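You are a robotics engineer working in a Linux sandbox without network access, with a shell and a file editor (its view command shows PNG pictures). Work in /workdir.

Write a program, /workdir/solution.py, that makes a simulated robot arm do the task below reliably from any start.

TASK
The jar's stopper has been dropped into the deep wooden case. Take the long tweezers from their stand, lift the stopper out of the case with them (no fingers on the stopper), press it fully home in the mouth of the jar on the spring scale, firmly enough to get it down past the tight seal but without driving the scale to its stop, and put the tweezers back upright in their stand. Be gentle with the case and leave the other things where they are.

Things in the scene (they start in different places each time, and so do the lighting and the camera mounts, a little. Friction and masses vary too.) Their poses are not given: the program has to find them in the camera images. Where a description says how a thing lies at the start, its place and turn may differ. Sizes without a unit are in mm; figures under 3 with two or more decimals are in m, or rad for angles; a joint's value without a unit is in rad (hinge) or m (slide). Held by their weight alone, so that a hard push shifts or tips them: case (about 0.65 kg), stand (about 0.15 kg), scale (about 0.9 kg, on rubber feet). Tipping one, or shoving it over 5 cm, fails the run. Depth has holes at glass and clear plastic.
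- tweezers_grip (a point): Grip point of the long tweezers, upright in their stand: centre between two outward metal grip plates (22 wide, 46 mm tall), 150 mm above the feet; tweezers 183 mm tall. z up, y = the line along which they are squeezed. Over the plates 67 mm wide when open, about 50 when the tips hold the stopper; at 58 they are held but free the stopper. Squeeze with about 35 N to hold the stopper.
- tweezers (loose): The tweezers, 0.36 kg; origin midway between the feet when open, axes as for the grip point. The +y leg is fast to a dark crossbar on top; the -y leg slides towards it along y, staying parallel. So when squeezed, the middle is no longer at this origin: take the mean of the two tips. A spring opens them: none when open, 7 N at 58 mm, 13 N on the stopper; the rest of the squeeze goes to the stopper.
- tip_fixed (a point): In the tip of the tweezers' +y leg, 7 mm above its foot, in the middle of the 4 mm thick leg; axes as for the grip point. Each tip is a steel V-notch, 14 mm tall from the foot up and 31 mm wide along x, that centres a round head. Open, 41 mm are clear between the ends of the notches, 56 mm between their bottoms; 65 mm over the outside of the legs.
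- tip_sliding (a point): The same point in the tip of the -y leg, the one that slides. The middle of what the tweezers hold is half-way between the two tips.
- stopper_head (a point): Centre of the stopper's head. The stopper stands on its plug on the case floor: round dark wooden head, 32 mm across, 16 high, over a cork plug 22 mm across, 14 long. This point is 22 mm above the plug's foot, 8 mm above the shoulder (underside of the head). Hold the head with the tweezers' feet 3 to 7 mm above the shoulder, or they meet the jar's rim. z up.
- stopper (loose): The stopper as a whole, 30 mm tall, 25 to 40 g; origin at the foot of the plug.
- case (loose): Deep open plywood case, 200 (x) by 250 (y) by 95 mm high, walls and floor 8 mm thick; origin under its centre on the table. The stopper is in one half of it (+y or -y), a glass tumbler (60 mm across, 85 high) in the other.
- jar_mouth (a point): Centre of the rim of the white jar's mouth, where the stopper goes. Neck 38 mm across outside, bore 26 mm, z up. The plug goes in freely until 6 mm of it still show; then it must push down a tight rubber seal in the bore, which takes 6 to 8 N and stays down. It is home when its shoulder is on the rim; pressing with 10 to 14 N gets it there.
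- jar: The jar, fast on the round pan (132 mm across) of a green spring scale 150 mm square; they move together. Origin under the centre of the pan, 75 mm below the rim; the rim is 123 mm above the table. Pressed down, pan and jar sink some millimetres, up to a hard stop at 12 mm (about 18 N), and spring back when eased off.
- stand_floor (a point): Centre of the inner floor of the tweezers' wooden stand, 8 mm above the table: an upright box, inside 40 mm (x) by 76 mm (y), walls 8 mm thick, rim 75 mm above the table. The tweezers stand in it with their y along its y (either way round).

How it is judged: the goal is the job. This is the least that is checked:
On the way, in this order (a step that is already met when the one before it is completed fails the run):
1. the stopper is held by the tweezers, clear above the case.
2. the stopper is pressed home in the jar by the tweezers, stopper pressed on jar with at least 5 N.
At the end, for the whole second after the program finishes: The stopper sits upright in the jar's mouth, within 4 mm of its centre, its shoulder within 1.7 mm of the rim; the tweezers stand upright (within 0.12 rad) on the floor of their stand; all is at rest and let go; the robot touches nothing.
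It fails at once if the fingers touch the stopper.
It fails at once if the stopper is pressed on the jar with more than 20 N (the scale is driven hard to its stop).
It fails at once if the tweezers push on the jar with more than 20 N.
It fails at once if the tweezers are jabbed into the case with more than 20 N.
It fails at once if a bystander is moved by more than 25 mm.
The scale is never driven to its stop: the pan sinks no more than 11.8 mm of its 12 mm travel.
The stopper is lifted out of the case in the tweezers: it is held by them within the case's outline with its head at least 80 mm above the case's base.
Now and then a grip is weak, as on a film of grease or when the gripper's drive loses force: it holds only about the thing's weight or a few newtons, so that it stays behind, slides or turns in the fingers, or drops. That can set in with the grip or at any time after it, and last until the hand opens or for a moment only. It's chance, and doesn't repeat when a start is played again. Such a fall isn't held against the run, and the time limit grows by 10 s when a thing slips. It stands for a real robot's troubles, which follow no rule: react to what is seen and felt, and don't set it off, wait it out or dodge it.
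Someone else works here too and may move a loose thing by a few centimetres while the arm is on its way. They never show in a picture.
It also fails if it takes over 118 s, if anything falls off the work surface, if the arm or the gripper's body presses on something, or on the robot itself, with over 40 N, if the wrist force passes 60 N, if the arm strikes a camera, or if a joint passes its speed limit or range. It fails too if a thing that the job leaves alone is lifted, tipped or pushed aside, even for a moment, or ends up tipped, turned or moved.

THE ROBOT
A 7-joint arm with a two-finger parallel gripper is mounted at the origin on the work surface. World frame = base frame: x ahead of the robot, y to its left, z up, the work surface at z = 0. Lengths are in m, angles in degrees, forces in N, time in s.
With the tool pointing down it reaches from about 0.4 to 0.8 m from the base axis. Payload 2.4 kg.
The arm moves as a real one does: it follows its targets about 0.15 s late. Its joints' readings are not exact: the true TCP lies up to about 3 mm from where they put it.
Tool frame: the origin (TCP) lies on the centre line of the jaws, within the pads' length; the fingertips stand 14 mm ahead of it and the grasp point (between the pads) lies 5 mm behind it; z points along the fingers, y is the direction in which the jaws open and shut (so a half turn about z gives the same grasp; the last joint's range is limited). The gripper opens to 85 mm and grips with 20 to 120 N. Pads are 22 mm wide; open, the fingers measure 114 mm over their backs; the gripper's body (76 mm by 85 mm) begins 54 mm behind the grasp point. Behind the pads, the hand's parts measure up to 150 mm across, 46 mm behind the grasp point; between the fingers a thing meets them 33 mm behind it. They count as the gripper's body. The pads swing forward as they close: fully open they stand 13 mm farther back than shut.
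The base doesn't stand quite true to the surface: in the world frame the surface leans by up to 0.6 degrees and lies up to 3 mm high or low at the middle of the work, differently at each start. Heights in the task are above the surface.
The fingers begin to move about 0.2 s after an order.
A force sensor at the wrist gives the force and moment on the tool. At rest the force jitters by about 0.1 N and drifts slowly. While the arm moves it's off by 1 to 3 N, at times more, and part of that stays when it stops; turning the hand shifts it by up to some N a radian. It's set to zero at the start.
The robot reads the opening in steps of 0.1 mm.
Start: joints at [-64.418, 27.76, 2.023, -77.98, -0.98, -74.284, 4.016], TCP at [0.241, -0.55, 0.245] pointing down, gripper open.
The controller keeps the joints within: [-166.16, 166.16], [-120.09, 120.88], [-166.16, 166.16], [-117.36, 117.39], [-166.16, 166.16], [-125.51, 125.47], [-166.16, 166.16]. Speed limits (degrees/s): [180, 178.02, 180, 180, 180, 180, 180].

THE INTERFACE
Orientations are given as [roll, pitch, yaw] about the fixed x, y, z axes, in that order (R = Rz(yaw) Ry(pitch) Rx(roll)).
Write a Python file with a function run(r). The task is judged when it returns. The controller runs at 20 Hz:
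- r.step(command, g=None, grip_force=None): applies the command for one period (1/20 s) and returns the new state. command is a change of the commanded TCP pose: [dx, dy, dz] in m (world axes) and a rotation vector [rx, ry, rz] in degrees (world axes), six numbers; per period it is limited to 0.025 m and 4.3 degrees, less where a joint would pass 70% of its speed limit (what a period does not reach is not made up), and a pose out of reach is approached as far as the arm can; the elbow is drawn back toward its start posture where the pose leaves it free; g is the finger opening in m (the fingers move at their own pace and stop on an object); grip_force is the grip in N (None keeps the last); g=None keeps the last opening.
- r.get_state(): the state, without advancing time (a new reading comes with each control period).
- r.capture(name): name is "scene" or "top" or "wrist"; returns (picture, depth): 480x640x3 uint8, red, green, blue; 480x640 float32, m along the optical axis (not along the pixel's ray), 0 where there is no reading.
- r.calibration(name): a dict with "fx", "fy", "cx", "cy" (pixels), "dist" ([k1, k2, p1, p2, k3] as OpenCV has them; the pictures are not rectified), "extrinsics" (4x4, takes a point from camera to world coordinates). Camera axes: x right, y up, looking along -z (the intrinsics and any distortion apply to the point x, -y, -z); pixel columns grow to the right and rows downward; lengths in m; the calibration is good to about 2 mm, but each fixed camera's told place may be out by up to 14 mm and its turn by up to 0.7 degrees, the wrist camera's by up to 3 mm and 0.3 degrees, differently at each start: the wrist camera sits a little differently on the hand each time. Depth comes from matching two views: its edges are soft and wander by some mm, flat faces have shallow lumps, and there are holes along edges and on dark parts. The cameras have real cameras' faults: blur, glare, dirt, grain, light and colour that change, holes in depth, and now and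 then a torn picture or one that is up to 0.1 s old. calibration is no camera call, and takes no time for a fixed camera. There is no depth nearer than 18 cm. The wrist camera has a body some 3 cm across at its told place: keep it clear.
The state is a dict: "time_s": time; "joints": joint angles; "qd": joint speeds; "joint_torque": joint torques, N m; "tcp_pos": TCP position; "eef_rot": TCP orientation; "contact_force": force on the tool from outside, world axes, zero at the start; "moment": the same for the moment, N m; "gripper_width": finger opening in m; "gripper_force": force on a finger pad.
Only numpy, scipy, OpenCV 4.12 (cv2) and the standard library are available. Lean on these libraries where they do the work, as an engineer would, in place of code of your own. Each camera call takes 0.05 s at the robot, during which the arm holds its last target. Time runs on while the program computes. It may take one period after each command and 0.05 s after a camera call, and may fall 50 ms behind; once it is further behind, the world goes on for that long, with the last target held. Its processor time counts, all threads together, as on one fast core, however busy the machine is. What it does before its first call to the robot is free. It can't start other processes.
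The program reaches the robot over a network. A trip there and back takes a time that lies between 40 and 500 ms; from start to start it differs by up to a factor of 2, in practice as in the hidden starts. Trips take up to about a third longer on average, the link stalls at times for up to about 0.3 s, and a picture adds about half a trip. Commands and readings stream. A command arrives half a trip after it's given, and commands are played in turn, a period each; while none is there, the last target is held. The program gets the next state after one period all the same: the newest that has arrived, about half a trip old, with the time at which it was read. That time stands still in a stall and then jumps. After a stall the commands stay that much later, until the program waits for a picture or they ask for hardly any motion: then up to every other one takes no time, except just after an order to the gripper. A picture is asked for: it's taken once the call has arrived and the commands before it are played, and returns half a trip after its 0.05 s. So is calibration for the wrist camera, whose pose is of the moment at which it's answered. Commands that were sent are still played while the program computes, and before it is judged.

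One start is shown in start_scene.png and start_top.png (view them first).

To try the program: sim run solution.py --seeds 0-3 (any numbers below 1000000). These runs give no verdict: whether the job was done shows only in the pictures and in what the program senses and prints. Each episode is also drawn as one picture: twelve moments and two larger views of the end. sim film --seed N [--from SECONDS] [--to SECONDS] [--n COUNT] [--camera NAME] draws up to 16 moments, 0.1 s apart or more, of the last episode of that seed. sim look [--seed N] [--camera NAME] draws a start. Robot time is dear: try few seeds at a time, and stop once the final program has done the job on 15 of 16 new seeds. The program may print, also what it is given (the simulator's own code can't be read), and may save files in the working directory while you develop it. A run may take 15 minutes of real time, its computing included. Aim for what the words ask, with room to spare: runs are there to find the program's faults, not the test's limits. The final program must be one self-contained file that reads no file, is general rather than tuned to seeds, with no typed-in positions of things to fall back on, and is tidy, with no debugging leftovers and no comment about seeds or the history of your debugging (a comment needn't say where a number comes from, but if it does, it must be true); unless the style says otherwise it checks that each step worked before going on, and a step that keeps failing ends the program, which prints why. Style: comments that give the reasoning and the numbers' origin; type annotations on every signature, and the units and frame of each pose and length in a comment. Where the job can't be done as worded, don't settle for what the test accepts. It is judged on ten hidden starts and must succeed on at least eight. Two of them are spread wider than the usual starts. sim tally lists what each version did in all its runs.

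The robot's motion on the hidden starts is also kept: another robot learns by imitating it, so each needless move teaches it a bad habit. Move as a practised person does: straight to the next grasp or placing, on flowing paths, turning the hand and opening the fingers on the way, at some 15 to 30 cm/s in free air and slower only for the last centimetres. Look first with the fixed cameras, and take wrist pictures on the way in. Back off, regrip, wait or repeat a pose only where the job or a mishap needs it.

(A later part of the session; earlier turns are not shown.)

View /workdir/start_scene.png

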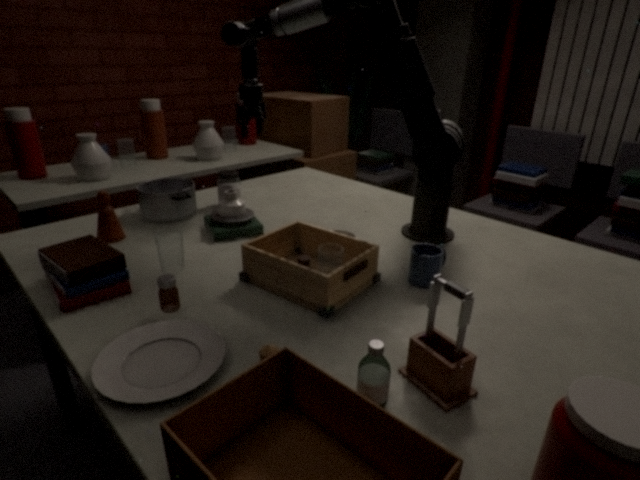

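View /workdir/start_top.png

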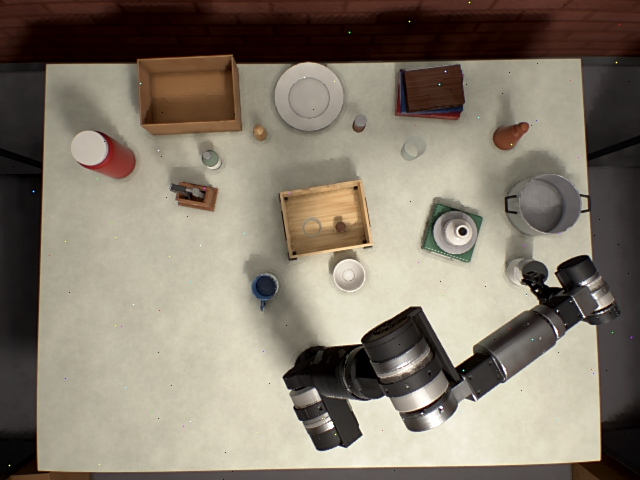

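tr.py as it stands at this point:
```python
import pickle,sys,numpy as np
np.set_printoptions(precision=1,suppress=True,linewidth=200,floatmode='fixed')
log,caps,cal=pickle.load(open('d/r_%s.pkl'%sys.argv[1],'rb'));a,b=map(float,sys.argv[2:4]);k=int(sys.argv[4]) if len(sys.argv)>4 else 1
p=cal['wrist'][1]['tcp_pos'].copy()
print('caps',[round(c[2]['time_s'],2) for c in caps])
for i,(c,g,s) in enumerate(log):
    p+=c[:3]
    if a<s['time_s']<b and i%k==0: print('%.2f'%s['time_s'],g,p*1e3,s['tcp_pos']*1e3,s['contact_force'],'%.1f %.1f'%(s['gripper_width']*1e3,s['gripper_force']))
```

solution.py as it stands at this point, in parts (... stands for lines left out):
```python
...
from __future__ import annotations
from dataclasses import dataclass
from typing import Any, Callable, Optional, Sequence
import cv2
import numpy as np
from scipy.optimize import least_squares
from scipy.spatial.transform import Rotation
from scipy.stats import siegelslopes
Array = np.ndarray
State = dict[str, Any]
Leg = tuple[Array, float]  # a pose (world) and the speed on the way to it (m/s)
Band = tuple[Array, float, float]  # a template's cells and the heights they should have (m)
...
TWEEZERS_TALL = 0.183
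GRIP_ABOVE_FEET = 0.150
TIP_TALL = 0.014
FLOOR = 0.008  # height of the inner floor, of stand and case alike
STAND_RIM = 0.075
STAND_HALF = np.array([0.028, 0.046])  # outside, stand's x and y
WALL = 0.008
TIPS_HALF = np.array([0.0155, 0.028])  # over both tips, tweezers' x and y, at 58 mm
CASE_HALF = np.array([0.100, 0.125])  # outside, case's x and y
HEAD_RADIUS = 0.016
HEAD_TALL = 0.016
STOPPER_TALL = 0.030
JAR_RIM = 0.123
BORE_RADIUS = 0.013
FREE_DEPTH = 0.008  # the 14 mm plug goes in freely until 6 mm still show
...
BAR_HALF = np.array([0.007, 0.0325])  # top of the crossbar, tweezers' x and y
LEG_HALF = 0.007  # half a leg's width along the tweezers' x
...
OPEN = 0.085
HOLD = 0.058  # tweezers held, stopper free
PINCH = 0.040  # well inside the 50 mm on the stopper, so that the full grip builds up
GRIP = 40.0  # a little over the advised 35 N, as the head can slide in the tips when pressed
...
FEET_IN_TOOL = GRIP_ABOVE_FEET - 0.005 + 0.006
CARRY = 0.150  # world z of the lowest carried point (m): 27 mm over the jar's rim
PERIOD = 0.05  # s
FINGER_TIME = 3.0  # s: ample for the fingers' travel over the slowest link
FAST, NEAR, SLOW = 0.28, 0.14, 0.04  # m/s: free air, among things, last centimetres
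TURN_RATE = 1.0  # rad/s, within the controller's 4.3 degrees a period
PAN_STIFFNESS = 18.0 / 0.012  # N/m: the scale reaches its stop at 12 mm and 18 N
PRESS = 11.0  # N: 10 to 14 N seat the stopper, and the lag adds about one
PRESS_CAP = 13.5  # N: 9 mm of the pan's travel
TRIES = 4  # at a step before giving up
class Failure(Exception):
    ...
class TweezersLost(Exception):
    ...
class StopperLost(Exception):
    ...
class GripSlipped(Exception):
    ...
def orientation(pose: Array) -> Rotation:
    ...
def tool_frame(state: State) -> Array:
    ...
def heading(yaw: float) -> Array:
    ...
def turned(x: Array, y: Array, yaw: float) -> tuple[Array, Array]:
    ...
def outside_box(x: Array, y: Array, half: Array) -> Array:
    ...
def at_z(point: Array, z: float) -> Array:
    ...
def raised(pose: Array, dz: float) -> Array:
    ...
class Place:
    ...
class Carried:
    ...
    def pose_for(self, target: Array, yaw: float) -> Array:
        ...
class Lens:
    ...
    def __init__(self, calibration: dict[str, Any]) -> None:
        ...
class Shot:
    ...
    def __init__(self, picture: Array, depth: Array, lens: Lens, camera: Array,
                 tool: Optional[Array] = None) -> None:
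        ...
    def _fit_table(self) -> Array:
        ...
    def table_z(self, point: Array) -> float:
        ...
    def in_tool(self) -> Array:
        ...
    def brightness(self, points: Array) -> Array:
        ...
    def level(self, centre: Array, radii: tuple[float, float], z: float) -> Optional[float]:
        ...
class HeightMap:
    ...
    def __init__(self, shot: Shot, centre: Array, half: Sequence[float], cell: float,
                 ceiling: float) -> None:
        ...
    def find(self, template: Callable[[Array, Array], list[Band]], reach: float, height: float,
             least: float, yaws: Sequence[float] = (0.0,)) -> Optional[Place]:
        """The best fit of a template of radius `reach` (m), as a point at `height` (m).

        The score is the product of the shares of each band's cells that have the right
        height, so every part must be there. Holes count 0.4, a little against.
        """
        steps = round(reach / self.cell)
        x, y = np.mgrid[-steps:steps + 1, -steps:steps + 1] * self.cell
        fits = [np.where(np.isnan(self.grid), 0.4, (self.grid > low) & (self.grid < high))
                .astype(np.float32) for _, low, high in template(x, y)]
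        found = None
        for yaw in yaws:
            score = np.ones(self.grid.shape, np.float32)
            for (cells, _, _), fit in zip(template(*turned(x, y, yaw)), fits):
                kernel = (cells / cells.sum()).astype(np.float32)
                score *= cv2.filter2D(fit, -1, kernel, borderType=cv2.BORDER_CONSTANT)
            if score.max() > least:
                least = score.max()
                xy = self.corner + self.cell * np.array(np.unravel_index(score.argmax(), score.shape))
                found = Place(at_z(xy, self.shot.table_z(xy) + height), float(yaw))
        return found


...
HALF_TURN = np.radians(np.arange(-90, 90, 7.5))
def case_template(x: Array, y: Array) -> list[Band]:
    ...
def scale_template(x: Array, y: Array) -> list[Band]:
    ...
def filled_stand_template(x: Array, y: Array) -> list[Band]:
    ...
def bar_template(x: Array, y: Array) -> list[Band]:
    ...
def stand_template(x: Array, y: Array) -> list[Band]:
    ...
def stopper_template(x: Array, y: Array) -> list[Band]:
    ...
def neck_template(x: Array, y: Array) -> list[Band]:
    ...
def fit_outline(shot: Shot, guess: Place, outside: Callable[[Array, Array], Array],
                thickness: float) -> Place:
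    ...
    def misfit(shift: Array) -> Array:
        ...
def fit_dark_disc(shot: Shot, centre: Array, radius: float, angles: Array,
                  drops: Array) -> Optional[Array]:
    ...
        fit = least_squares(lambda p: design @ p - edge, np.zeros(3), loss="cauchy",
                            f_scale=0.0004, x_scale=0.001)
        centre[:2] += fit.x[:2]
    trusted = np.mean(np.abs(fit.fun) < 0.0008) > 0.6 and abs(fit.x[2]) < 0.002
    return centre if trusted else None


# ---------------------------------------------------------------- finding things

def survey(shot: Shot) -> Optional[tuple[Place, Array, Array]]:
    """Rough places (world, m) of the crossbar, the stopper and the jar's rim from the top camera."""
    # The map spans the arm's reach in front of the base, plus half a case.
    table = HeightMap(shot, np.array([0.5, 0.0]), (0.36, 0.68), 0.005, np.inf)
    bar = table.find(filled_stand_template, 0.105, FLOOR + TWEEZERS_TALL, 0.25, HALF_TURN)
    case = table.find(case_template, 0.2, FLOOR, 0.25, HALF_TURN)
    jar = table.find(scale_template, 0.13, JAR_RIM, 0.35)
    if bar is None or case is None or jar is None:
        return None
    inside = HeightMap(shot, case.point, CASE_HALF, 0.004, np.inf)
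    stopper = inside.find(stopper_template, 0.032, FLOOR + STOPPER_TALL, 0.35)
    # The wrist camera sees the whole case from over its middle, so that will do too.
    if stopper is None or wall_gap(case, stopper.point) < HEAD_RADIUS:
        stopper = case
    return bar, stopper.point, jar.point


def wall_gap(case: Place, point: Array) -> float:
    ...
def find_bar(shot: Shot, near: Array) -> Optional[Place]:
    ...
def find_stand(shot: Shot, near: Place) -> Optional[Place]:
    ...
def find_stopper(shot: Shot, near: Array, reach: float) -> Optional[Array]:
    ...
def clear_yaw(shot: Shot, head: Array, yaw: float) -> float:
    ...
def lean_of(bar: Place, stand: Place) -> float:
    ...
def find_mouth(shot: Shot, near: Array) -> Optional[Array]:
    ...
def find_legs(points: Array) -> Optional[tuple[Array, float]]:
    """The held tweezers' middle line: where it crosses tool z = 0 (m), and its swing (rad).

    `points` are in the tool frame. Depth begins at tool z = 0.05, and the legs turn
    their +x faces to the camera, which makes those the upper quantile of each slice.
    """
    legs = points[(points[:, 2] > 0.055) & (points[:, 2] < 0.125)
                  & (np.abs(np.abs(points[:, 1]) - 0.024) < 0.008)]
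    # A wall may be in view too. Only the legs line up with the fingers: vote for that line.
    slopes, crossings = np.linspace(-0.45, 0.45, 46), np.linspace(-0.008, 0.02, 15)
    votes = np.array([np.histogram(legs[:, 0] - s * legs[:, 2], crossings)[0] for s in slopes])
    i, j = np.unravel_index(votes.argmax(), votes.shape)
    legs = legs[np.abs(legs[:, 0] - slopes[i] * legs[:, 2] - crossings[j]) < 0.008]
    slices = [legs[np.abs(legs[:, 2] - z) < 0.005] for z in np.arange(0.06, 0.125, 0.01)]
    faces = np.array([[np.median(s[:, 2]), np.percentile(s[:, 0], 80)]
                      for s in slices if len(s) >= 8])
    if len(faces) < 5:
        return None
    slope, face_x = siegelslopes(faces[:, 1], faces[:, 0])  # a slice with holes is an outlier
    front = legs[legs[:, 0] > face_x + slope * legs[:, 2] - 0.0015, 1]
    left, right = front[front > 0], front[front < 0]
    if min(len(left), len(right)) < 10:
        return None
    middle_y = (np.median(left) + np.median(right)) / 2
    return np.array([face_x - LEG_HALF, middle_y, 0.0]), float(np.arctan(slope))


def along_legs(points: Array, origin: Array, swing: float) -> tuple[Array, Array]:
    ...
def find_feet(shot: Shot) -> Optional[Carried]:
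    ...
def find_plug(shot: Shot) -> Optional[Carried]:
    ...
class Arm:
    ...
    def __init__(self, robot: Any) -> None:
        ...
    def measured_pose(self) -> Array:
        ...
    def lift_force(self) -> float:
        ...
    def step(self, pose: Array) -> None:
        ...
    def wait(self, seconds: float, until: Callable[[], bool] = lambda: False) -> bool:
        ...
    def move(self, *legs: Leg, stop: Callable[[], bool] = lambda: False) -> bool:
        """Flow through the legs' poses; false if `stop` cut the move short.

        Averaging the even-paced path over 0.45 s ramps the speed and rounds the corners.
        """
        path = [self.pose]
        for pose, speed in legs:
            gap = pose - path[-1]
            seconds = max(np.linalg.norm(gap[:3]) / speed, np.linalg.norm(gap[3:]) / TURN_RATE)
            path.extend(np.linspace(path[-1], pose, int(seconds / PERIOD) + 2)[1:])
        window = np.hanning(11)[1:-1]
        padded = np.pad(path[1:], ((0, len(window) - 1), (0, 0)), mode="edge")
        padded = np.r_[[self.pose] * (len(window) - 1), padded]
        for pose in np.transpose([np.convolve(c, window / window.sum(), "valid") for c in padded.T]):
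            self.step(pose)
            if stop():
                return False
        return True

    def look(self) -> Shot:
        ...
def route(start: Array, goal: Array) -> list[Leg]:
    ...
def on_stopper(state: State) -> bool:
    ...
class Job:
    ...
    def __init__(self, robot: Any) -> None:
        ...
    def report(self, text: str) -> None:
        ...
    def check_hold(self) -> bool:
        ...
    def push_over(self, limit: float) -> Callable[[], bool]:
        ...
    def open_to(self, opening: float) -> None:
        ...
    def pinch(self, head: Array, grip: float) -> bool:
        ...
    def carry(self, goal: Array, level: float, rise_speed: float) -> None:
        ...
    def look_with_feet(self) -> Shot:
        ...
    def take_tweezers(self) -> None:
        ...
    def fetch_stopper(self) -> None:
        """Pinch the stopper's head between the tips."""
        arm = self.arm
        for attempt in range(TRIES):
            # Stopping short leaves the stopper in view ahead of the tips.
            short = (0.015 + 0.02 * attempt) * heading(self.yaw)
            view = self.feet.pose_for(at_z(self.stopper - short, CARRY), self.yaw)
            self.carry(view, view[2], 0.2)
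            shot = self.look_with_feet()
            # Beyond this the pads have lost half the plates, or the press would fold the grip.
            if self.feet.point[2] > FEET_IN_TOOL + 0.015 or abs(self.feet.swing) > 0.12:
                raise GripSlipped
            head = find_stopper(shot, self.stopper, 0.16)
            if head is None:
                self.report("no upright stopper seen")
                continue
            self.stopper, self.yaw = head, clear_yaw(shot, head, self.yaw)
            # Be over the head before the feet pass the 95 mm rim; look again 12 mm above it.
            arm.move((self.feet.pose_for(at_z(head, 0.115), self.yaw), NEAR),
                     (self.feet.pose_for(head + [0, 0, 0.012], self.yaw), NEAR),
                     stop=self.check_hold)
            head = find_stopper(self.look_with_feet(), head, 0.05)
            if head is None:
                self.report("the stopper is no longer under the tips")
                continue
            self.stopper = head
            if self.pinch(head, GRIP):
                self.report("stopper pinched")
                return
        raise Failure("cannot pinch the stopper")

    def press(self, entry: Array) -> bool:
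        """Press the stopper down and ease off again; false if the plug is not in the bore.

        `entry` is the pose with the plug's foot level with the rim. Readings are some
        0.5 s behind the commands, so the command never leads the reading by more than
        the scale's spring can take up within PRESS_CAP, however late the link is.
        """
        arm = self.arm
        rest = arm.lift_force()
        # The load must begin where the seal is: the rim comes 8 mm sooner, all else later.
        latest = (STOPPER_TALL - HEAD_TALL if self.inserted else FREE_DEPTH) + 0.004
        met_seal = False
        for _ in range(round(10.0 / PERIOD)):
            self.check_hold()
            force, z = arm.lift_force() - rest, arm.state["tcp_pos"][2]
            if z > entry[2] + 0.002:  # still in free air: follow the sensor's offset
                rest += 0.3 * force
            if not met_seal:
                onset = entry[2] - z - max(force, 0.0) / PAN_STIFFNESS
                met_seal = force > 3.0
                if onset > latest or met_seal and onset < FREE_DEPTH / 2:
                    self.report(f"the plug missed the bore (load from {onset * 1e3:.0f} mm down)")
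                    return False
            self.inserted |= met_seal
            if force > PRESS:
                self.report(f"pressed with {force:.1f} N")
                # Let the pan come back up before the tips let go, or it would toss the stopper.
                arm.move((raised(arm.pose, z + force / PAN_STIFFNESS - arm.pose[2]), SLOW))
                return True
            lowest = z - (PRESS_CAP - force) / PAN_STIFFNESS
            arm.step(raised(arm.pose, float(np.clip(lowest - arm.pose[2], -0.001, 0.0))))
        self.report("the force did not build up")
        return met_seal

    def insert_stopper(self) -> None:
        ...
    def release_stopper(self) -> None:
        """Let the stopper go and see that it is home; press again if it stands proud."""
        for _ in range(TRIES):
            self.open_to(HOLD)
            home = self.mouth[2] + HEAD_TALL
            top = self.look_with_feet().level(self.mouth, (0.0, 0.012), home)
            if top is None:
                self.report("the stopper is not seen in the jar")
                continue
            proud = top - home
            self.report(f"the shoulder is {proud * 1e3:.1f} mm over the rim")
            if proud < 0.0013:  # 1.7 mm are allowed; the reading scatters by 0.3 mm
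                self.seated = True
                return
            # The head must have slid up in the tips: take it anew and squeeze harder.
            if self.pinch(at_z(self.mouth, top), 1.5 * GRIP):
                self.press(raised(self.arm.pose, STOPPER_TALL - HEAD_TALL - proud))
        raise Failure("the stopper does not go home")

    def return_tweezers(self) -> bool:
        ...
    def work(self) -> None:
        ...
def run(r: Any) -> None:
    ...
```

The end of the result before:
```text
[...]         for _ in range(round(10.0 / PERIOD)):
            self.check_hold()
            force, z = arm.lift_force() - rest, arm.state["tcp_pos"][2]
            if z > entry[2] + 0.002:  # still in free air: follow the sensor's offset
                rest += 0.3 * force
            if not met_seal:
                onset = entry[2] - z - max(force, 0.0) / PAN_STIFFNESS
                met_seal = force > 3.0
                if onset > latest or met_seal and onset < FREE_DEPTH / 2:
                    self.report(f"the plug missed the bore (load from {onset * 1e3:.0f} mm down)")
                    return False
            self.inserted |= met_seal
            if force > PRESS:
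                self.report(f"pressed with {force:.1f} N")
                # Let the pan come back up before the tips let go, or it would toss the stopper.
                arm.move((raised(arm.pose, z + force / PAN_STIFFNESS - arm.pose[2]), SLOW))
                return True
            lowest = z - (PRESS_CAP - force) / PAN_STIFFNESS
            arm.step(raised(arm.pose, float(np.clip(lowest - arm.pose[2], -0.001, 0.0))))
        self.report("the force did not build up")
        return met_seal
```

```bash
cd /workdir; cat > lat.py <<'E'
import pickle,glob,numpy as np
np.set_printoptions(precision=1,suppress=True,linewidth=200)
for f in sorted(glob.glob('d/r_*.pkl')):
    log,caps,cal=pickle.load(open(f,'rb'))
    t0=[c for c in caps if c[2]['gripper_width']<.05][-1][2]['time_s']
    F=np.array([s['contact_force'] for _,g,s in log if s['time_s']>t0 and s['gripper_width']<.05]);r=np.median(F[15:28],0);F-=r
    i=np.argmax(F[:,2]>3);j=np.argmax(F[:,2]>10.5);print(f[4:9],'%.1f %.1f'%(np.hypot(*F[i,:2]),np.hypot(*F[i:max(j,i+1),:2].T).max()),end=' | ')
E
python3 lat.py; echo; python3 tr.py 79295 42.3 44.3 2
```

```text
05990 0.6 0.9 | 06843 0.4 0.9 | 09730 0.8 1.3 | 10135 1.2 2.2 | 19508 0.3 1.2 | 20591 0.3 0.7 | 23770 0.5 1.1 | 29448 0.3 0.8 | 33454 0.4 1.2 | 36765 0.8 1.6 | 42072 0.4 1.2 | 44064 1.6 3.0 | 45240 0.1 0.9 | 45428 0.5 0.5 | 48082 0.3 1.4 | 48659 0.8 1.4 | 50849 0.4 0.7 | 59457 1.1 1.6 | 60174 0.9 1.8 | 60525 0.6 0.8 | 70516 0.4 1.1 | 75808 0.5 1.1 | 76315 0.5 1.3 | 78030 0.7 1.5 | 79295 0.4 1.0 | 81536 0.4 0.9 | 85218 1.0 1.5 | 87303 0.5 0.7 | 90403 0.7 1.2 | 92649 0.6 1.3 | 96610 0.7 1.4 | 97374 0.7 1.7 | 
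caps [0.57, 5.47, 7.2, 12.54, 14.35, 22.29, 26.27, 27.52, 29.24, 34.42, 36.27, 41.04, 44.78, 50.89, 55.99, 59.97]
42.38 0.04 [ 525.0 -446.1  298.5] [ 525.0 -446.1  305.2] [ 0.2  0.4 -3.7] 47.7 41.7
42.48 0.04 [ 525.0 -446.1  296.5] [ 525.1 -446.2  303.9] [ 0.3 -0.1 -3.7] 47.7 41.7
42.58 0.04 [ 525.0 -446.1  294.5] [ 525.1 -446.2  302.2] [ 0.3  0.2 -3.4] 47.7 41.7
42.68 0.04 [ 525.0 -446.1  292.5] [ 525.0 -446.1  300.5] [ 0.7  0.1 -3.5] 47.7 41.7
42.78 0.04 [ 525.0 -446.1  290.9] [ 525.0 -446.1  298.7] [ 0.3  0.3 -4.1] 47.7 41.7
42.88 0.04 [ 525.0 -446.1  288.9] [ 525.0 -446.1  296.8] [ 0.5  0.3 -3.7] 47.7 41.7
42.97 0.04 [ 525.0 -446.1  286.9] [ 525.0 -446.1  295.2] [ 0.5  0.2 -3.9] 47.7 41.7
43.08 0.04 [ 525.0 -446.1  285.0] [ 525.0 -446.1  293.0] [ 0.5 -0.2 -3.6] 47.7 41.7
43.18 0.04 [ 525.0 -446.1  283.0] [ 525.0 -446.1  291.2] [ 0.4  0.2 -3.8] 47.7 41.7
43.29 0.04 [ 525.0 -446.1  281.2] [ 525.0 -446.1  289.1] [ 0.4  0.4 -3.8] 47.7 41.7
43.37 0.04 [ 525.0 -446.1  282.1] [ 525.0 -446.1  287.7] [ 0.5  0.2 -3.3] 47.7 41.7
43.48 0.04 [ 525.0 -446.1  287.2] [ 525.0 -446.1  285.9] [ 0.1  0.6 -0.9] 47.7 41.9
43.58 0.04 [ 524.8 -446.0  298.6] [ 525.1 -446.1  284.3] [-0.2  1.2  1.4] 47.7 42.0
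43.67 0.04 [ 521.2 -445.9  311.9] [ 525.0 -446.1  283.3] [-0.1  1.2  2.1] 47.7 42.0
43.77 0.04 [ 510.8 -445.5  320.2] [ 525.0 -446.1  283.7] [0.0 0.4 1.1] 47.7 42.0
43.88 0.04 [ 498.3 -445.0  322.8] [ 524.5 -445.8  288.1] [ 0.5  0.1 -4.5] 47.7 41.7
43.98 0.04 [ 491.3 -444.7  323.0] [ 523.9 -445.7  299.5] [ 0.4  0.9 -3.9] 47.7 41.7
44.08 0.04 [ 490.1 -444.6  323.0] [ 519.7 -446.0  311.8] [ 0.6 -0.1 -3.9] 47.7 41.7
44.19 0.04 [ 490.1 -444.6  323.0] [ 509.3 -445.6  321.3] [ 0.5  0.2 -2.9] 47.7 41.7
44.28 0.04 [ 490.1 -444.6  323.0] [ 498.3 -444.7  324.0] [-0.5 -0.3 -3.8] 47.7 41.7
```

```bash
cd /workdir; python3 - <<'E'
s=open('solution.py').read()
def rep(a,b,n=1):
    global s
    assert s.count(a)==n,a
    s=s.replace(a,b)
rep('''        rest = arm.lift_force()
        # The load must''','''        rest = np.array(arm.state["contact_force"])  # world, N
        # The load must''')
rep("FREE_DEPTH) + 0.004","FREE_DEPTH) + 0.0035")
rep('''            force, z = arm.lift_force() - rest, arm.state["tcp_pos"][2]
''','''            load = arm.state["contact_force"] - rest
            force, z = load[2], arm.state["tcp_pos"][2]
''')
rep("rest += 0.3 * force","rest += 0.3 * load")
rep('''                if onset > latest or met_seal and onset < FREE_DEPTH / 2:
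                    self.report(f"the plug missed the bore (load from {onset * 1e3:.0f} mm down)")
''','''                # In the bore the side load stays under 2 N; more is a rub along the neck.
                rubbing = np.hypot(*load[:2]) > 3.0
                if onset > latest or met_seal and (onset < FREE_DEPTH / 2 or rubbing):
                    self.report("the plug missed the bore")
''')
rep("# Beyond this the pads have lost half the plates, or the press would fold the grip.","# Slid by a third of the plates, or swung by 7 degrees: not a grasp to press with.")
rep('''                xy = self.corner + self.cell * np.array(np.unravel_index(score.argmax(), score.shape))
''','''                index = np.unravel_index(score.argmax(), score.shape)
                xy = self.corner + self.cell * np.array(index)
''')
rep('''        for pose in np.transpose([np.convolve(c, window / window.sum(), "valid") for c in padded.T]):
''','''        window /= window.sum()
        for pose in np.transpose([np.convolve(column, window, "valid") for column in padded.T]):
''')
rep('''"""Rough places (world, m) of the crossbar, the stopper and the jar's rim from the top camera."""''','''"""Rough places (world, m) of crossbar, stopper and jar's rim, from the top camera."""''')
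rep('''    # A wall may be in view too. Only the legs line up with the fingers: vote for that line.
''','''    # A wall may be in view too. Only the legs line up with the fingers: vote for that line,
    # with swings up to 24 degrees.
''')
rep("# ---------------------------------------------------------------- finding things\n","# ---------------------------------------------------------------- finding things\n\n# The least scores asked of the templates are about half of what the real things reach.\n")
open('solution.py','w').write(s)
E
awk 'length>100{print FILENAME": "FNR}' solution.py; sim run solution.py --seeds 100-107 > f1.log; grep -vE "printed|grasped|pinched" f1.log | cut -c1-220
```

```text
seed 100: ran (37.99 s, 0.84 s of it while the program computed)
  peaks (forces smoothed over 0.04 s; joint_speed as a share of its limit): {'wrist_N': 11.02, 'joint_speed': 0.24}
     24.9 s  pressed with 11.0 N
     27.0 s  the shoulder is -0.6 mm over the rim
     36.4 s  done: the stopper is home and the tweezers are in their stand
seed 101: ran (34.23 s, 0.93 s of it while the program computed)
  peaks (forces smoothed over 0.04 s; joint_speed as a share of its limit): {'wrist_N': 13.26, 'joint_speed': 0.21}
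     21.5 s  pressed with 11.1 N
     23.5 s  the shoulder is -0.1 mm over the rim
     32.7 s  done: the stopper is home and the tweezers are in their stand
seed 102: ran (31.96 s, 0.94 s of it while the program computed)
  peaks (forces smoothed over 0.04 s; joint_speed as a share of its limit): {'wrist_N': 13.31, 'joint_speed': 0.23}
     19.9 s  pressed with 11.1 N
     21.7 s  the shoulder is 0.2 mm over the rim
     30.5 s  done: the stopper is home and the tweezers are in their stand
seed 103: ran (37.3 s, 1.03 s of it while the program computed)
  peaks (forces smoothed over 0.04 s; joint_speed as a share of its limit): {'wrist_N': 10.08, 'joint_speed': 0.22}; upsets: ['scale was moved 18 mm at 2.2 s']
     24.6 s  pressed with 11.1 N
     26.5 s  the shoulder is -0.6 mm over the rim
     35.8 s  done: the stopper is home and the tweezers are in their stand
seed 104: ran (35.58 s, 1.04 s of it while the program computed)
  peaks (forces smoothed over 0.04 s; joint_speed as a share of its limit): {'wrist_N': 10.63, 'joint_speed': 0.23}
     23.1 s  pressed with 11.1 N
     25.1 s  the shoulder is -0.5 mm over the rim
     34.1 s  done: the stopper is home and the tweezers are in their stand
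seed 105: ran (33.91 s, 0.97 s of it while the program computed)
  peaks (forces smoothed over 0.04 s; joint_speed as a share of its limit): {'wrist_N': 10.93, 'joint_speed': 0.2}
     21.4 s  pressed with 11.3 N
     23.6 s  the shoulder is -0.1 mm over the rim
     32.4 s  done: the stopper is home and the tweezers are in their stand
seed 106: ran (35.69 s, 0.93 s of it while the program computed)
  peaks (forces smoothed over 0.04 s; joint_speed as a share of its limit): {'wrist_N': 11.31, 'joint_speed': 0.19}
     23.3 s  pressed with 11.0 N
     25.2 s  the shoulder is 0.1 mm over the rim
     34.2 s  done: the stopper is home and the tweezers are in their stand
seed 107: ran (32.11 s, 0.8 s of it while the program computed)
  peaks (forces smoothed over 0.04 s; joint_speed as a share of its limit): {'wrist_N': 11.44, 'joint_speed': 0.19}
     20.4 s  pressed with 11.5 N
     22.3 s  the shoulder is 0.6 mm over the rim
     30.6 s  done: the stopper is home and the tweezers are in their stand
seed 100 drawn, picture: /workdir/pics/film_56_100.png
seed 101 drawn, picture: /workdir/pics/film_56_101.png
seed 102 drawn, picture: /workdir/pics/film_56_102.png
seed 103 drawn, picture: /workdir/pics/film_56_103.png
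seed 104 drawn, picture: /workdir/pics/film_56_104.png
seed 105 drawn, picture: /workdir/pics/film_56_105.png
seed 106 drawn, picture: /workdir/pics/film_56_106.png
seed 107 drawn, picture: /workdir/pics/film_56_107.png
8 run
```

```bash
cd /workdir; sim run solution.py --seeds 108-115 > f2.log; grep -vE "printed|grasped|pinched|drawn" f2.log | cut -c1-260; python3 - <<'E'
import cv2,glob,numpy as np
L=[]
for s in range(100,116):
    im=cv2.imread(glob.glob(f'/workdir/pics/film_*_{s}.png')[0]);w=im[775:1000,170:430];t=im[790:1015,700:1120]
    L.append(cv2.resize(np.hstack([w,t]),(640,212)))
L+=[L[0]*0]*2
cv2.imwrite('/workdir/F.png',np.vstack([np.hstack(L[i:i+3]) for i in range(0,18,3)]))
E
sim tally solution.py | tail -8
```

View /workdir/F.png

```text
seed 108: ran (31.81 s, 0.94 s of it while the program computed)
  peaks (forces smoothed over 0.04 s; joint_speed as a share of its limit): {'wrist_N': 14.62, 'joint_speed': 0.23}
     20.3 s  pressed with 11.1 N
     22.1 s  the shoulder is 0.4 mm over the rim
     30.3 s  done: the stopper is home and the tweezers are in their stand
seed 109: ran (34.72 s, 0.87 s of it while the program computed)
  peaks (forces smoothed over 0.04 s; joint_speed as a share of its limit): {'wrist_N': 10.51, 'joint_speed': 0.2}
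     22.7 s  pressed with 11.1 N
     24.4 s  the shoulder is 0.1 mm over the rim
     33.2 s  done: the stopper is home and the tweezers are in their stand
seed 110: ran (38.87 s, 0.89 s of it while the program computed)
  peaks (forces smoothed over 0.04 s; joint_speed as a share of its limit): {'wrist_N': 11.65, 'joint_speed': 0.22}
     25.7 s  pressed with 11.0 N
     28.0 s  the shoulder is -1.2 mm over the rim
     37.3 s  done: the stopper is home and the tweezers are in their stand
seed 111: ran (33.87 s, 0.98 s of it while the program computed)
  peaks (forces smoothed over 0.04 s; joint_speed as a share of its limit): {'wrist_N': 13.11, 'joint_speed': 0.22}
     21.9 s  pressed with 11.5 N
     23.8 s  the shoulder is -0.6 mm over the rim
     32.4 s  done: the stopper is home and the tweezers are in their stand
seed 112: ran (35.52 s, 0.88 s of it while the program computed)
  peaks (forces smoothed over 0.04 s; joint_speed as a share of its limit): {'wrist_N': 12.08, 'joint_speed': 0.21}
     23.1 s  pressed with 11.1 N
     25.2 s  the shoulder is -0.2 mm over the rim
     34.0 s  done: the stopper is home and the tweezers are in their stand
seed 113: ran (33.23 s, 0.88 s of it while the program computed)
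  peaks (forces smoothed over 0.04 s; joint_speed as a share of its limit): {'wrist_N': 11.38, 'joint_speed': 0.22}
     21.5 s  pressed with 11.1 N
     23.3 s  the shoulder is -0.4 mm over the rim
     31.7 s  done: the stopper is home and the tweezers are in their stand
seed 114: ran (34.48 s, 0.84 s of it while the program computed)
  peaks (forces smoothed over 0.04 s; joint_speed as a share of its limit): {'wrist_N': 12.23, 'joint_speed': 0.21}
     22.3 s  pressed with 11.1 N
     24.1 s  the shoulder is -0.1 mm over the rim
     33.0 s  done: the stopper is home and the tweezers are in their stand
seed 115: ran (34.64 s, 0.8 s of it while the program computed)
  peaks (forces smoothed over 0.04 s; joint_speed as a share of its limit): {'wrist_N': 13.07, 'joint_speed': 0.24}
     21.7 s  pressed with 11.1 N
     23.8 s  the shoulder is 0.3 mm over the rim
     33.1 s  done: the stopper is home and the tweezers are in their stand
8 run
version 9, inj_soft.py: 1 runs, on seeds 32; peak wrist force 11 N, highest fall 0 mm, largest shift of a thing to be left alone 0 mm
version 10, inj_drop.py: 1 runs, on seeds 33; peak wrist force 12 N, highest fall 1 mm, largest shift of a thing to be left alone 0 mm
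version 11, inj_early.py: 1 runs, on seeds 34; peak wrist force 11 N, highest fall 4 mm, largest shift of a thing to be left alone 0 mm
version 12, inj_lean.py: 1 runs, on seeds 35; peak wrist force 13 N, highest fall 1 mm, largest shift of a thing to be left alone 0 mm
version 13, inj_swing9.py: 1 runs, on seeds 36; peak wrist force 13 N, highest fall 0 mm, largest shift of a thing to be left alone 0 mm
version 14, inj_swing-5.py: 1 runs, on seeds 37; peak wrist force 14 N, highest fall 0 mm, largest shift of a thing to be left alone 0 mm
version 15, inj_drive.py: 1 runs, on seeds 38; peak wrist force 12 N, highest fall 0 mm, largest shift of a thing to be left alone 0 mm
version 16, solution.py as it stands: 16 runs, on seeds 100-115; peak wrist force 15 N, highest fall 1 mm, largest shift of a thing to be left alone 0 mm
```

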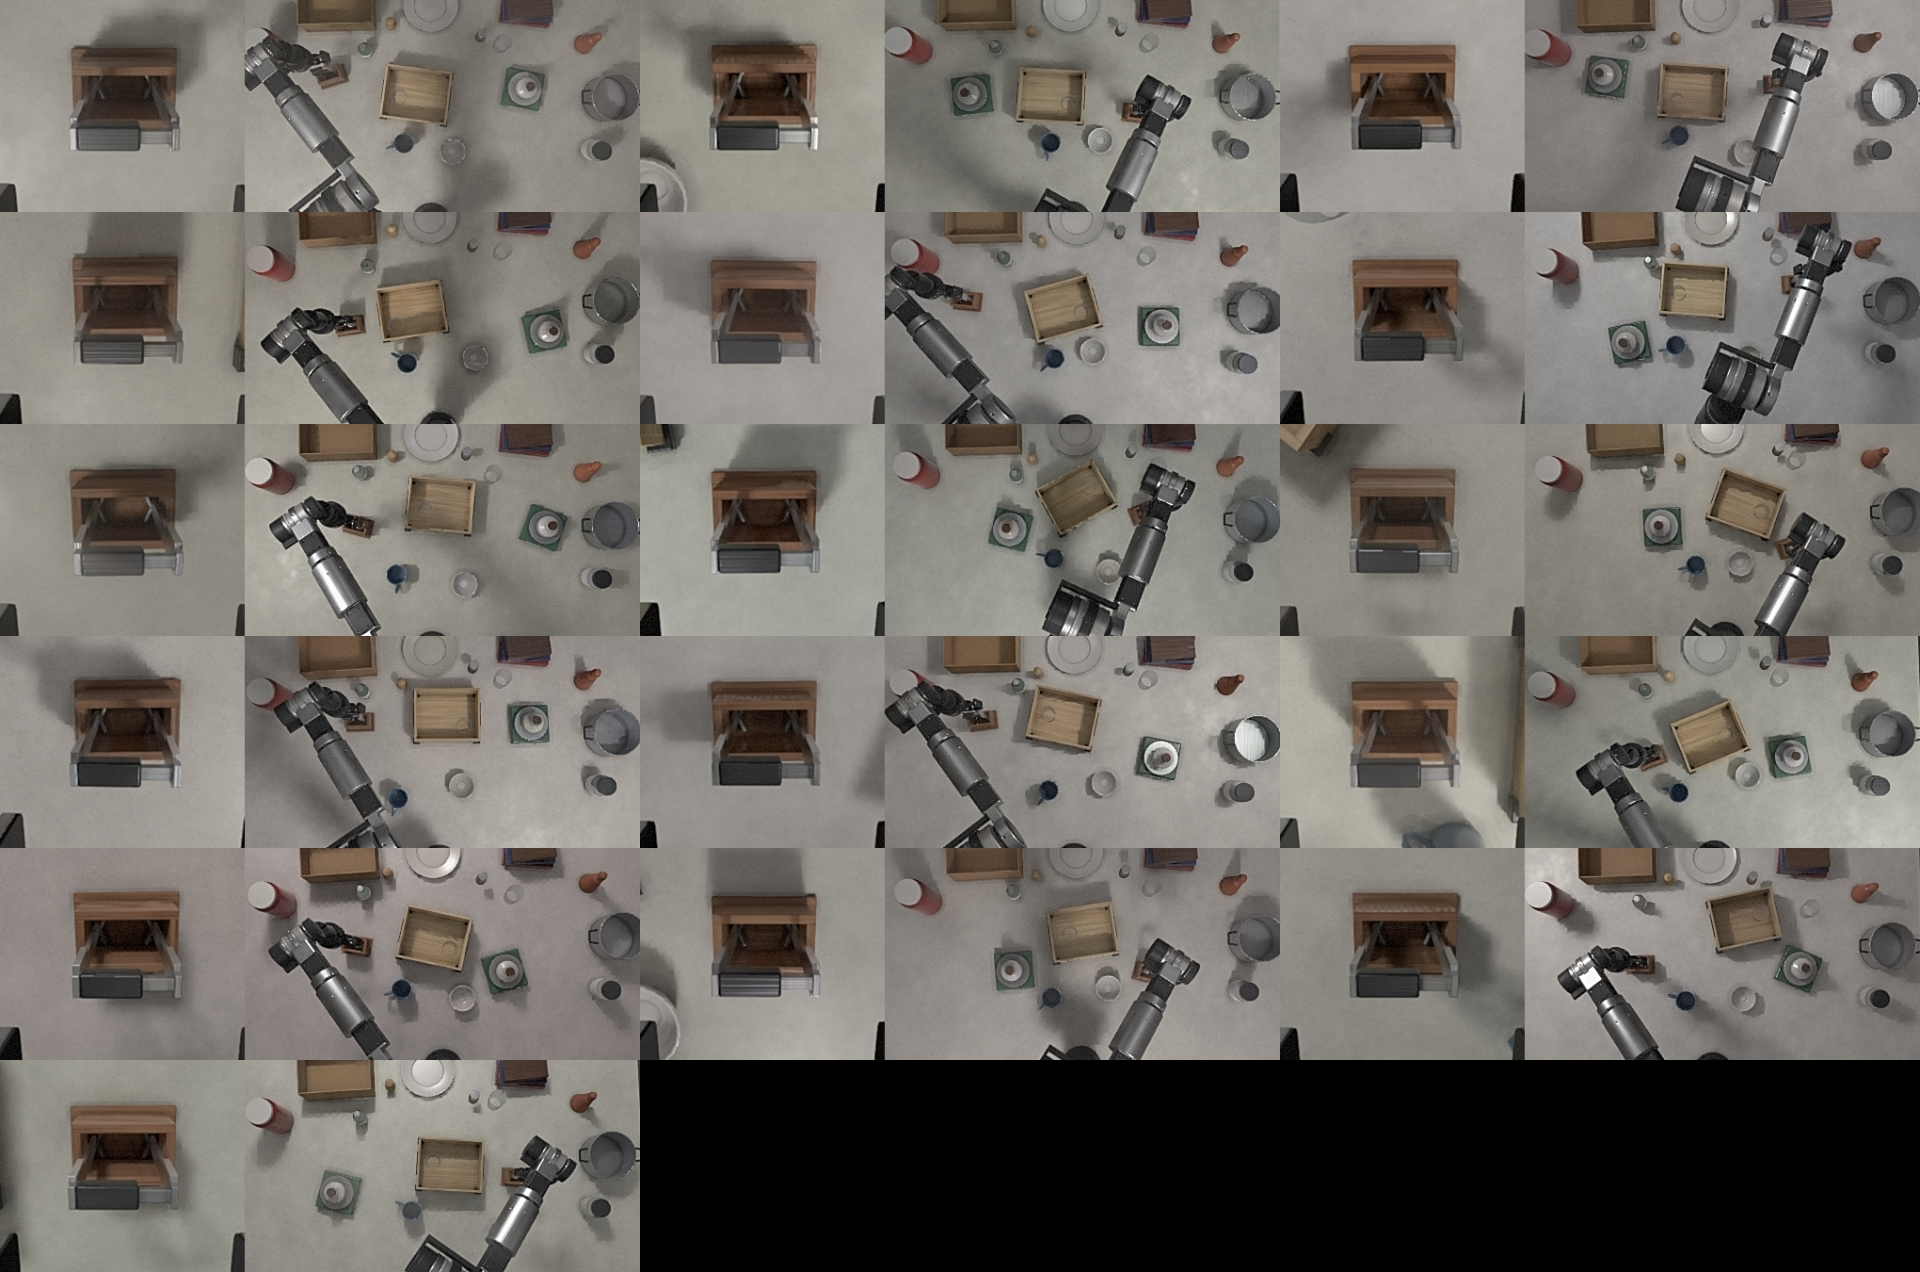

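```bash
cd /workdir; python3 - <<'E'
import ast
s=o=open('solution.py').read()
s=s.replace("the reading scatters by 0.3 mm","the reading scatters by some 0.5 mm").replace("are about half of what the real things reach","are a third to half of what the real things reach")
assert s!=o and ast.dump(ast.parse(s))==ast.dump(ast.parse(o));open('solution.py','w').write(s)
for n in ast.walk(ast.parse(s)):
    if isinstance(n,ast.FunctionDef): assert n.returns is not None and all(a.annotation or a.arg=='self' for a in n.args.args),n.name
E
grep -niE "seed|dbg|open\(" solution.py; sim tally | cut -c1-200 | head -8; mkdir -p dev && mv *.log [a-r]*.py st.py t*.py v*.py _s.py *.sh ?.png d dev/ 2>/dev/null; ls
```

```text
versions 1-4: 19 runs
version 5, dev.py: 8 runs, on seeds 3-10; peak wrist force 13 N, highest fall 0 mm, largest shift of a thing to be left alone 0 mm
version 6, dev.py: 12 runs, on seeds 11-22; peak wrist force 15 N, highest fall 1 mm, largest shift of a thing to be left alone 0 mm
version 7, inj_stay.py: 1 runs, on seeds 30; peak wrist force 15 N, highest fall 23 mm, largest shift of a thing to be left alone 0 mm
version 8, inj_slide.py: 1 runs, on seeds 31; peak wrist force 13 N, highest fall 0 mm, largest shift of a thing to be left alone 0 mm
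version 9, inj_soft.py: 1 runs, on seeds 32; peak wrist force 11 N, highest fall 0 mm, largest shift of a thing to be left alone 0 mm
version 10, inj_drop.py: 1 runs, on seeds 33; peak wrist force 12 N, highest fall 1 mm, largest shift of a thing to be left alone 0 mm
version 11, inj_early.py: 1 runs, on seeds 34; peak wrist force 11 N, highest fall 4 mm, largest shift of a thing to be left alone 0 mm
dev
pics
solution.py
start_scene.png
start_top.png
```

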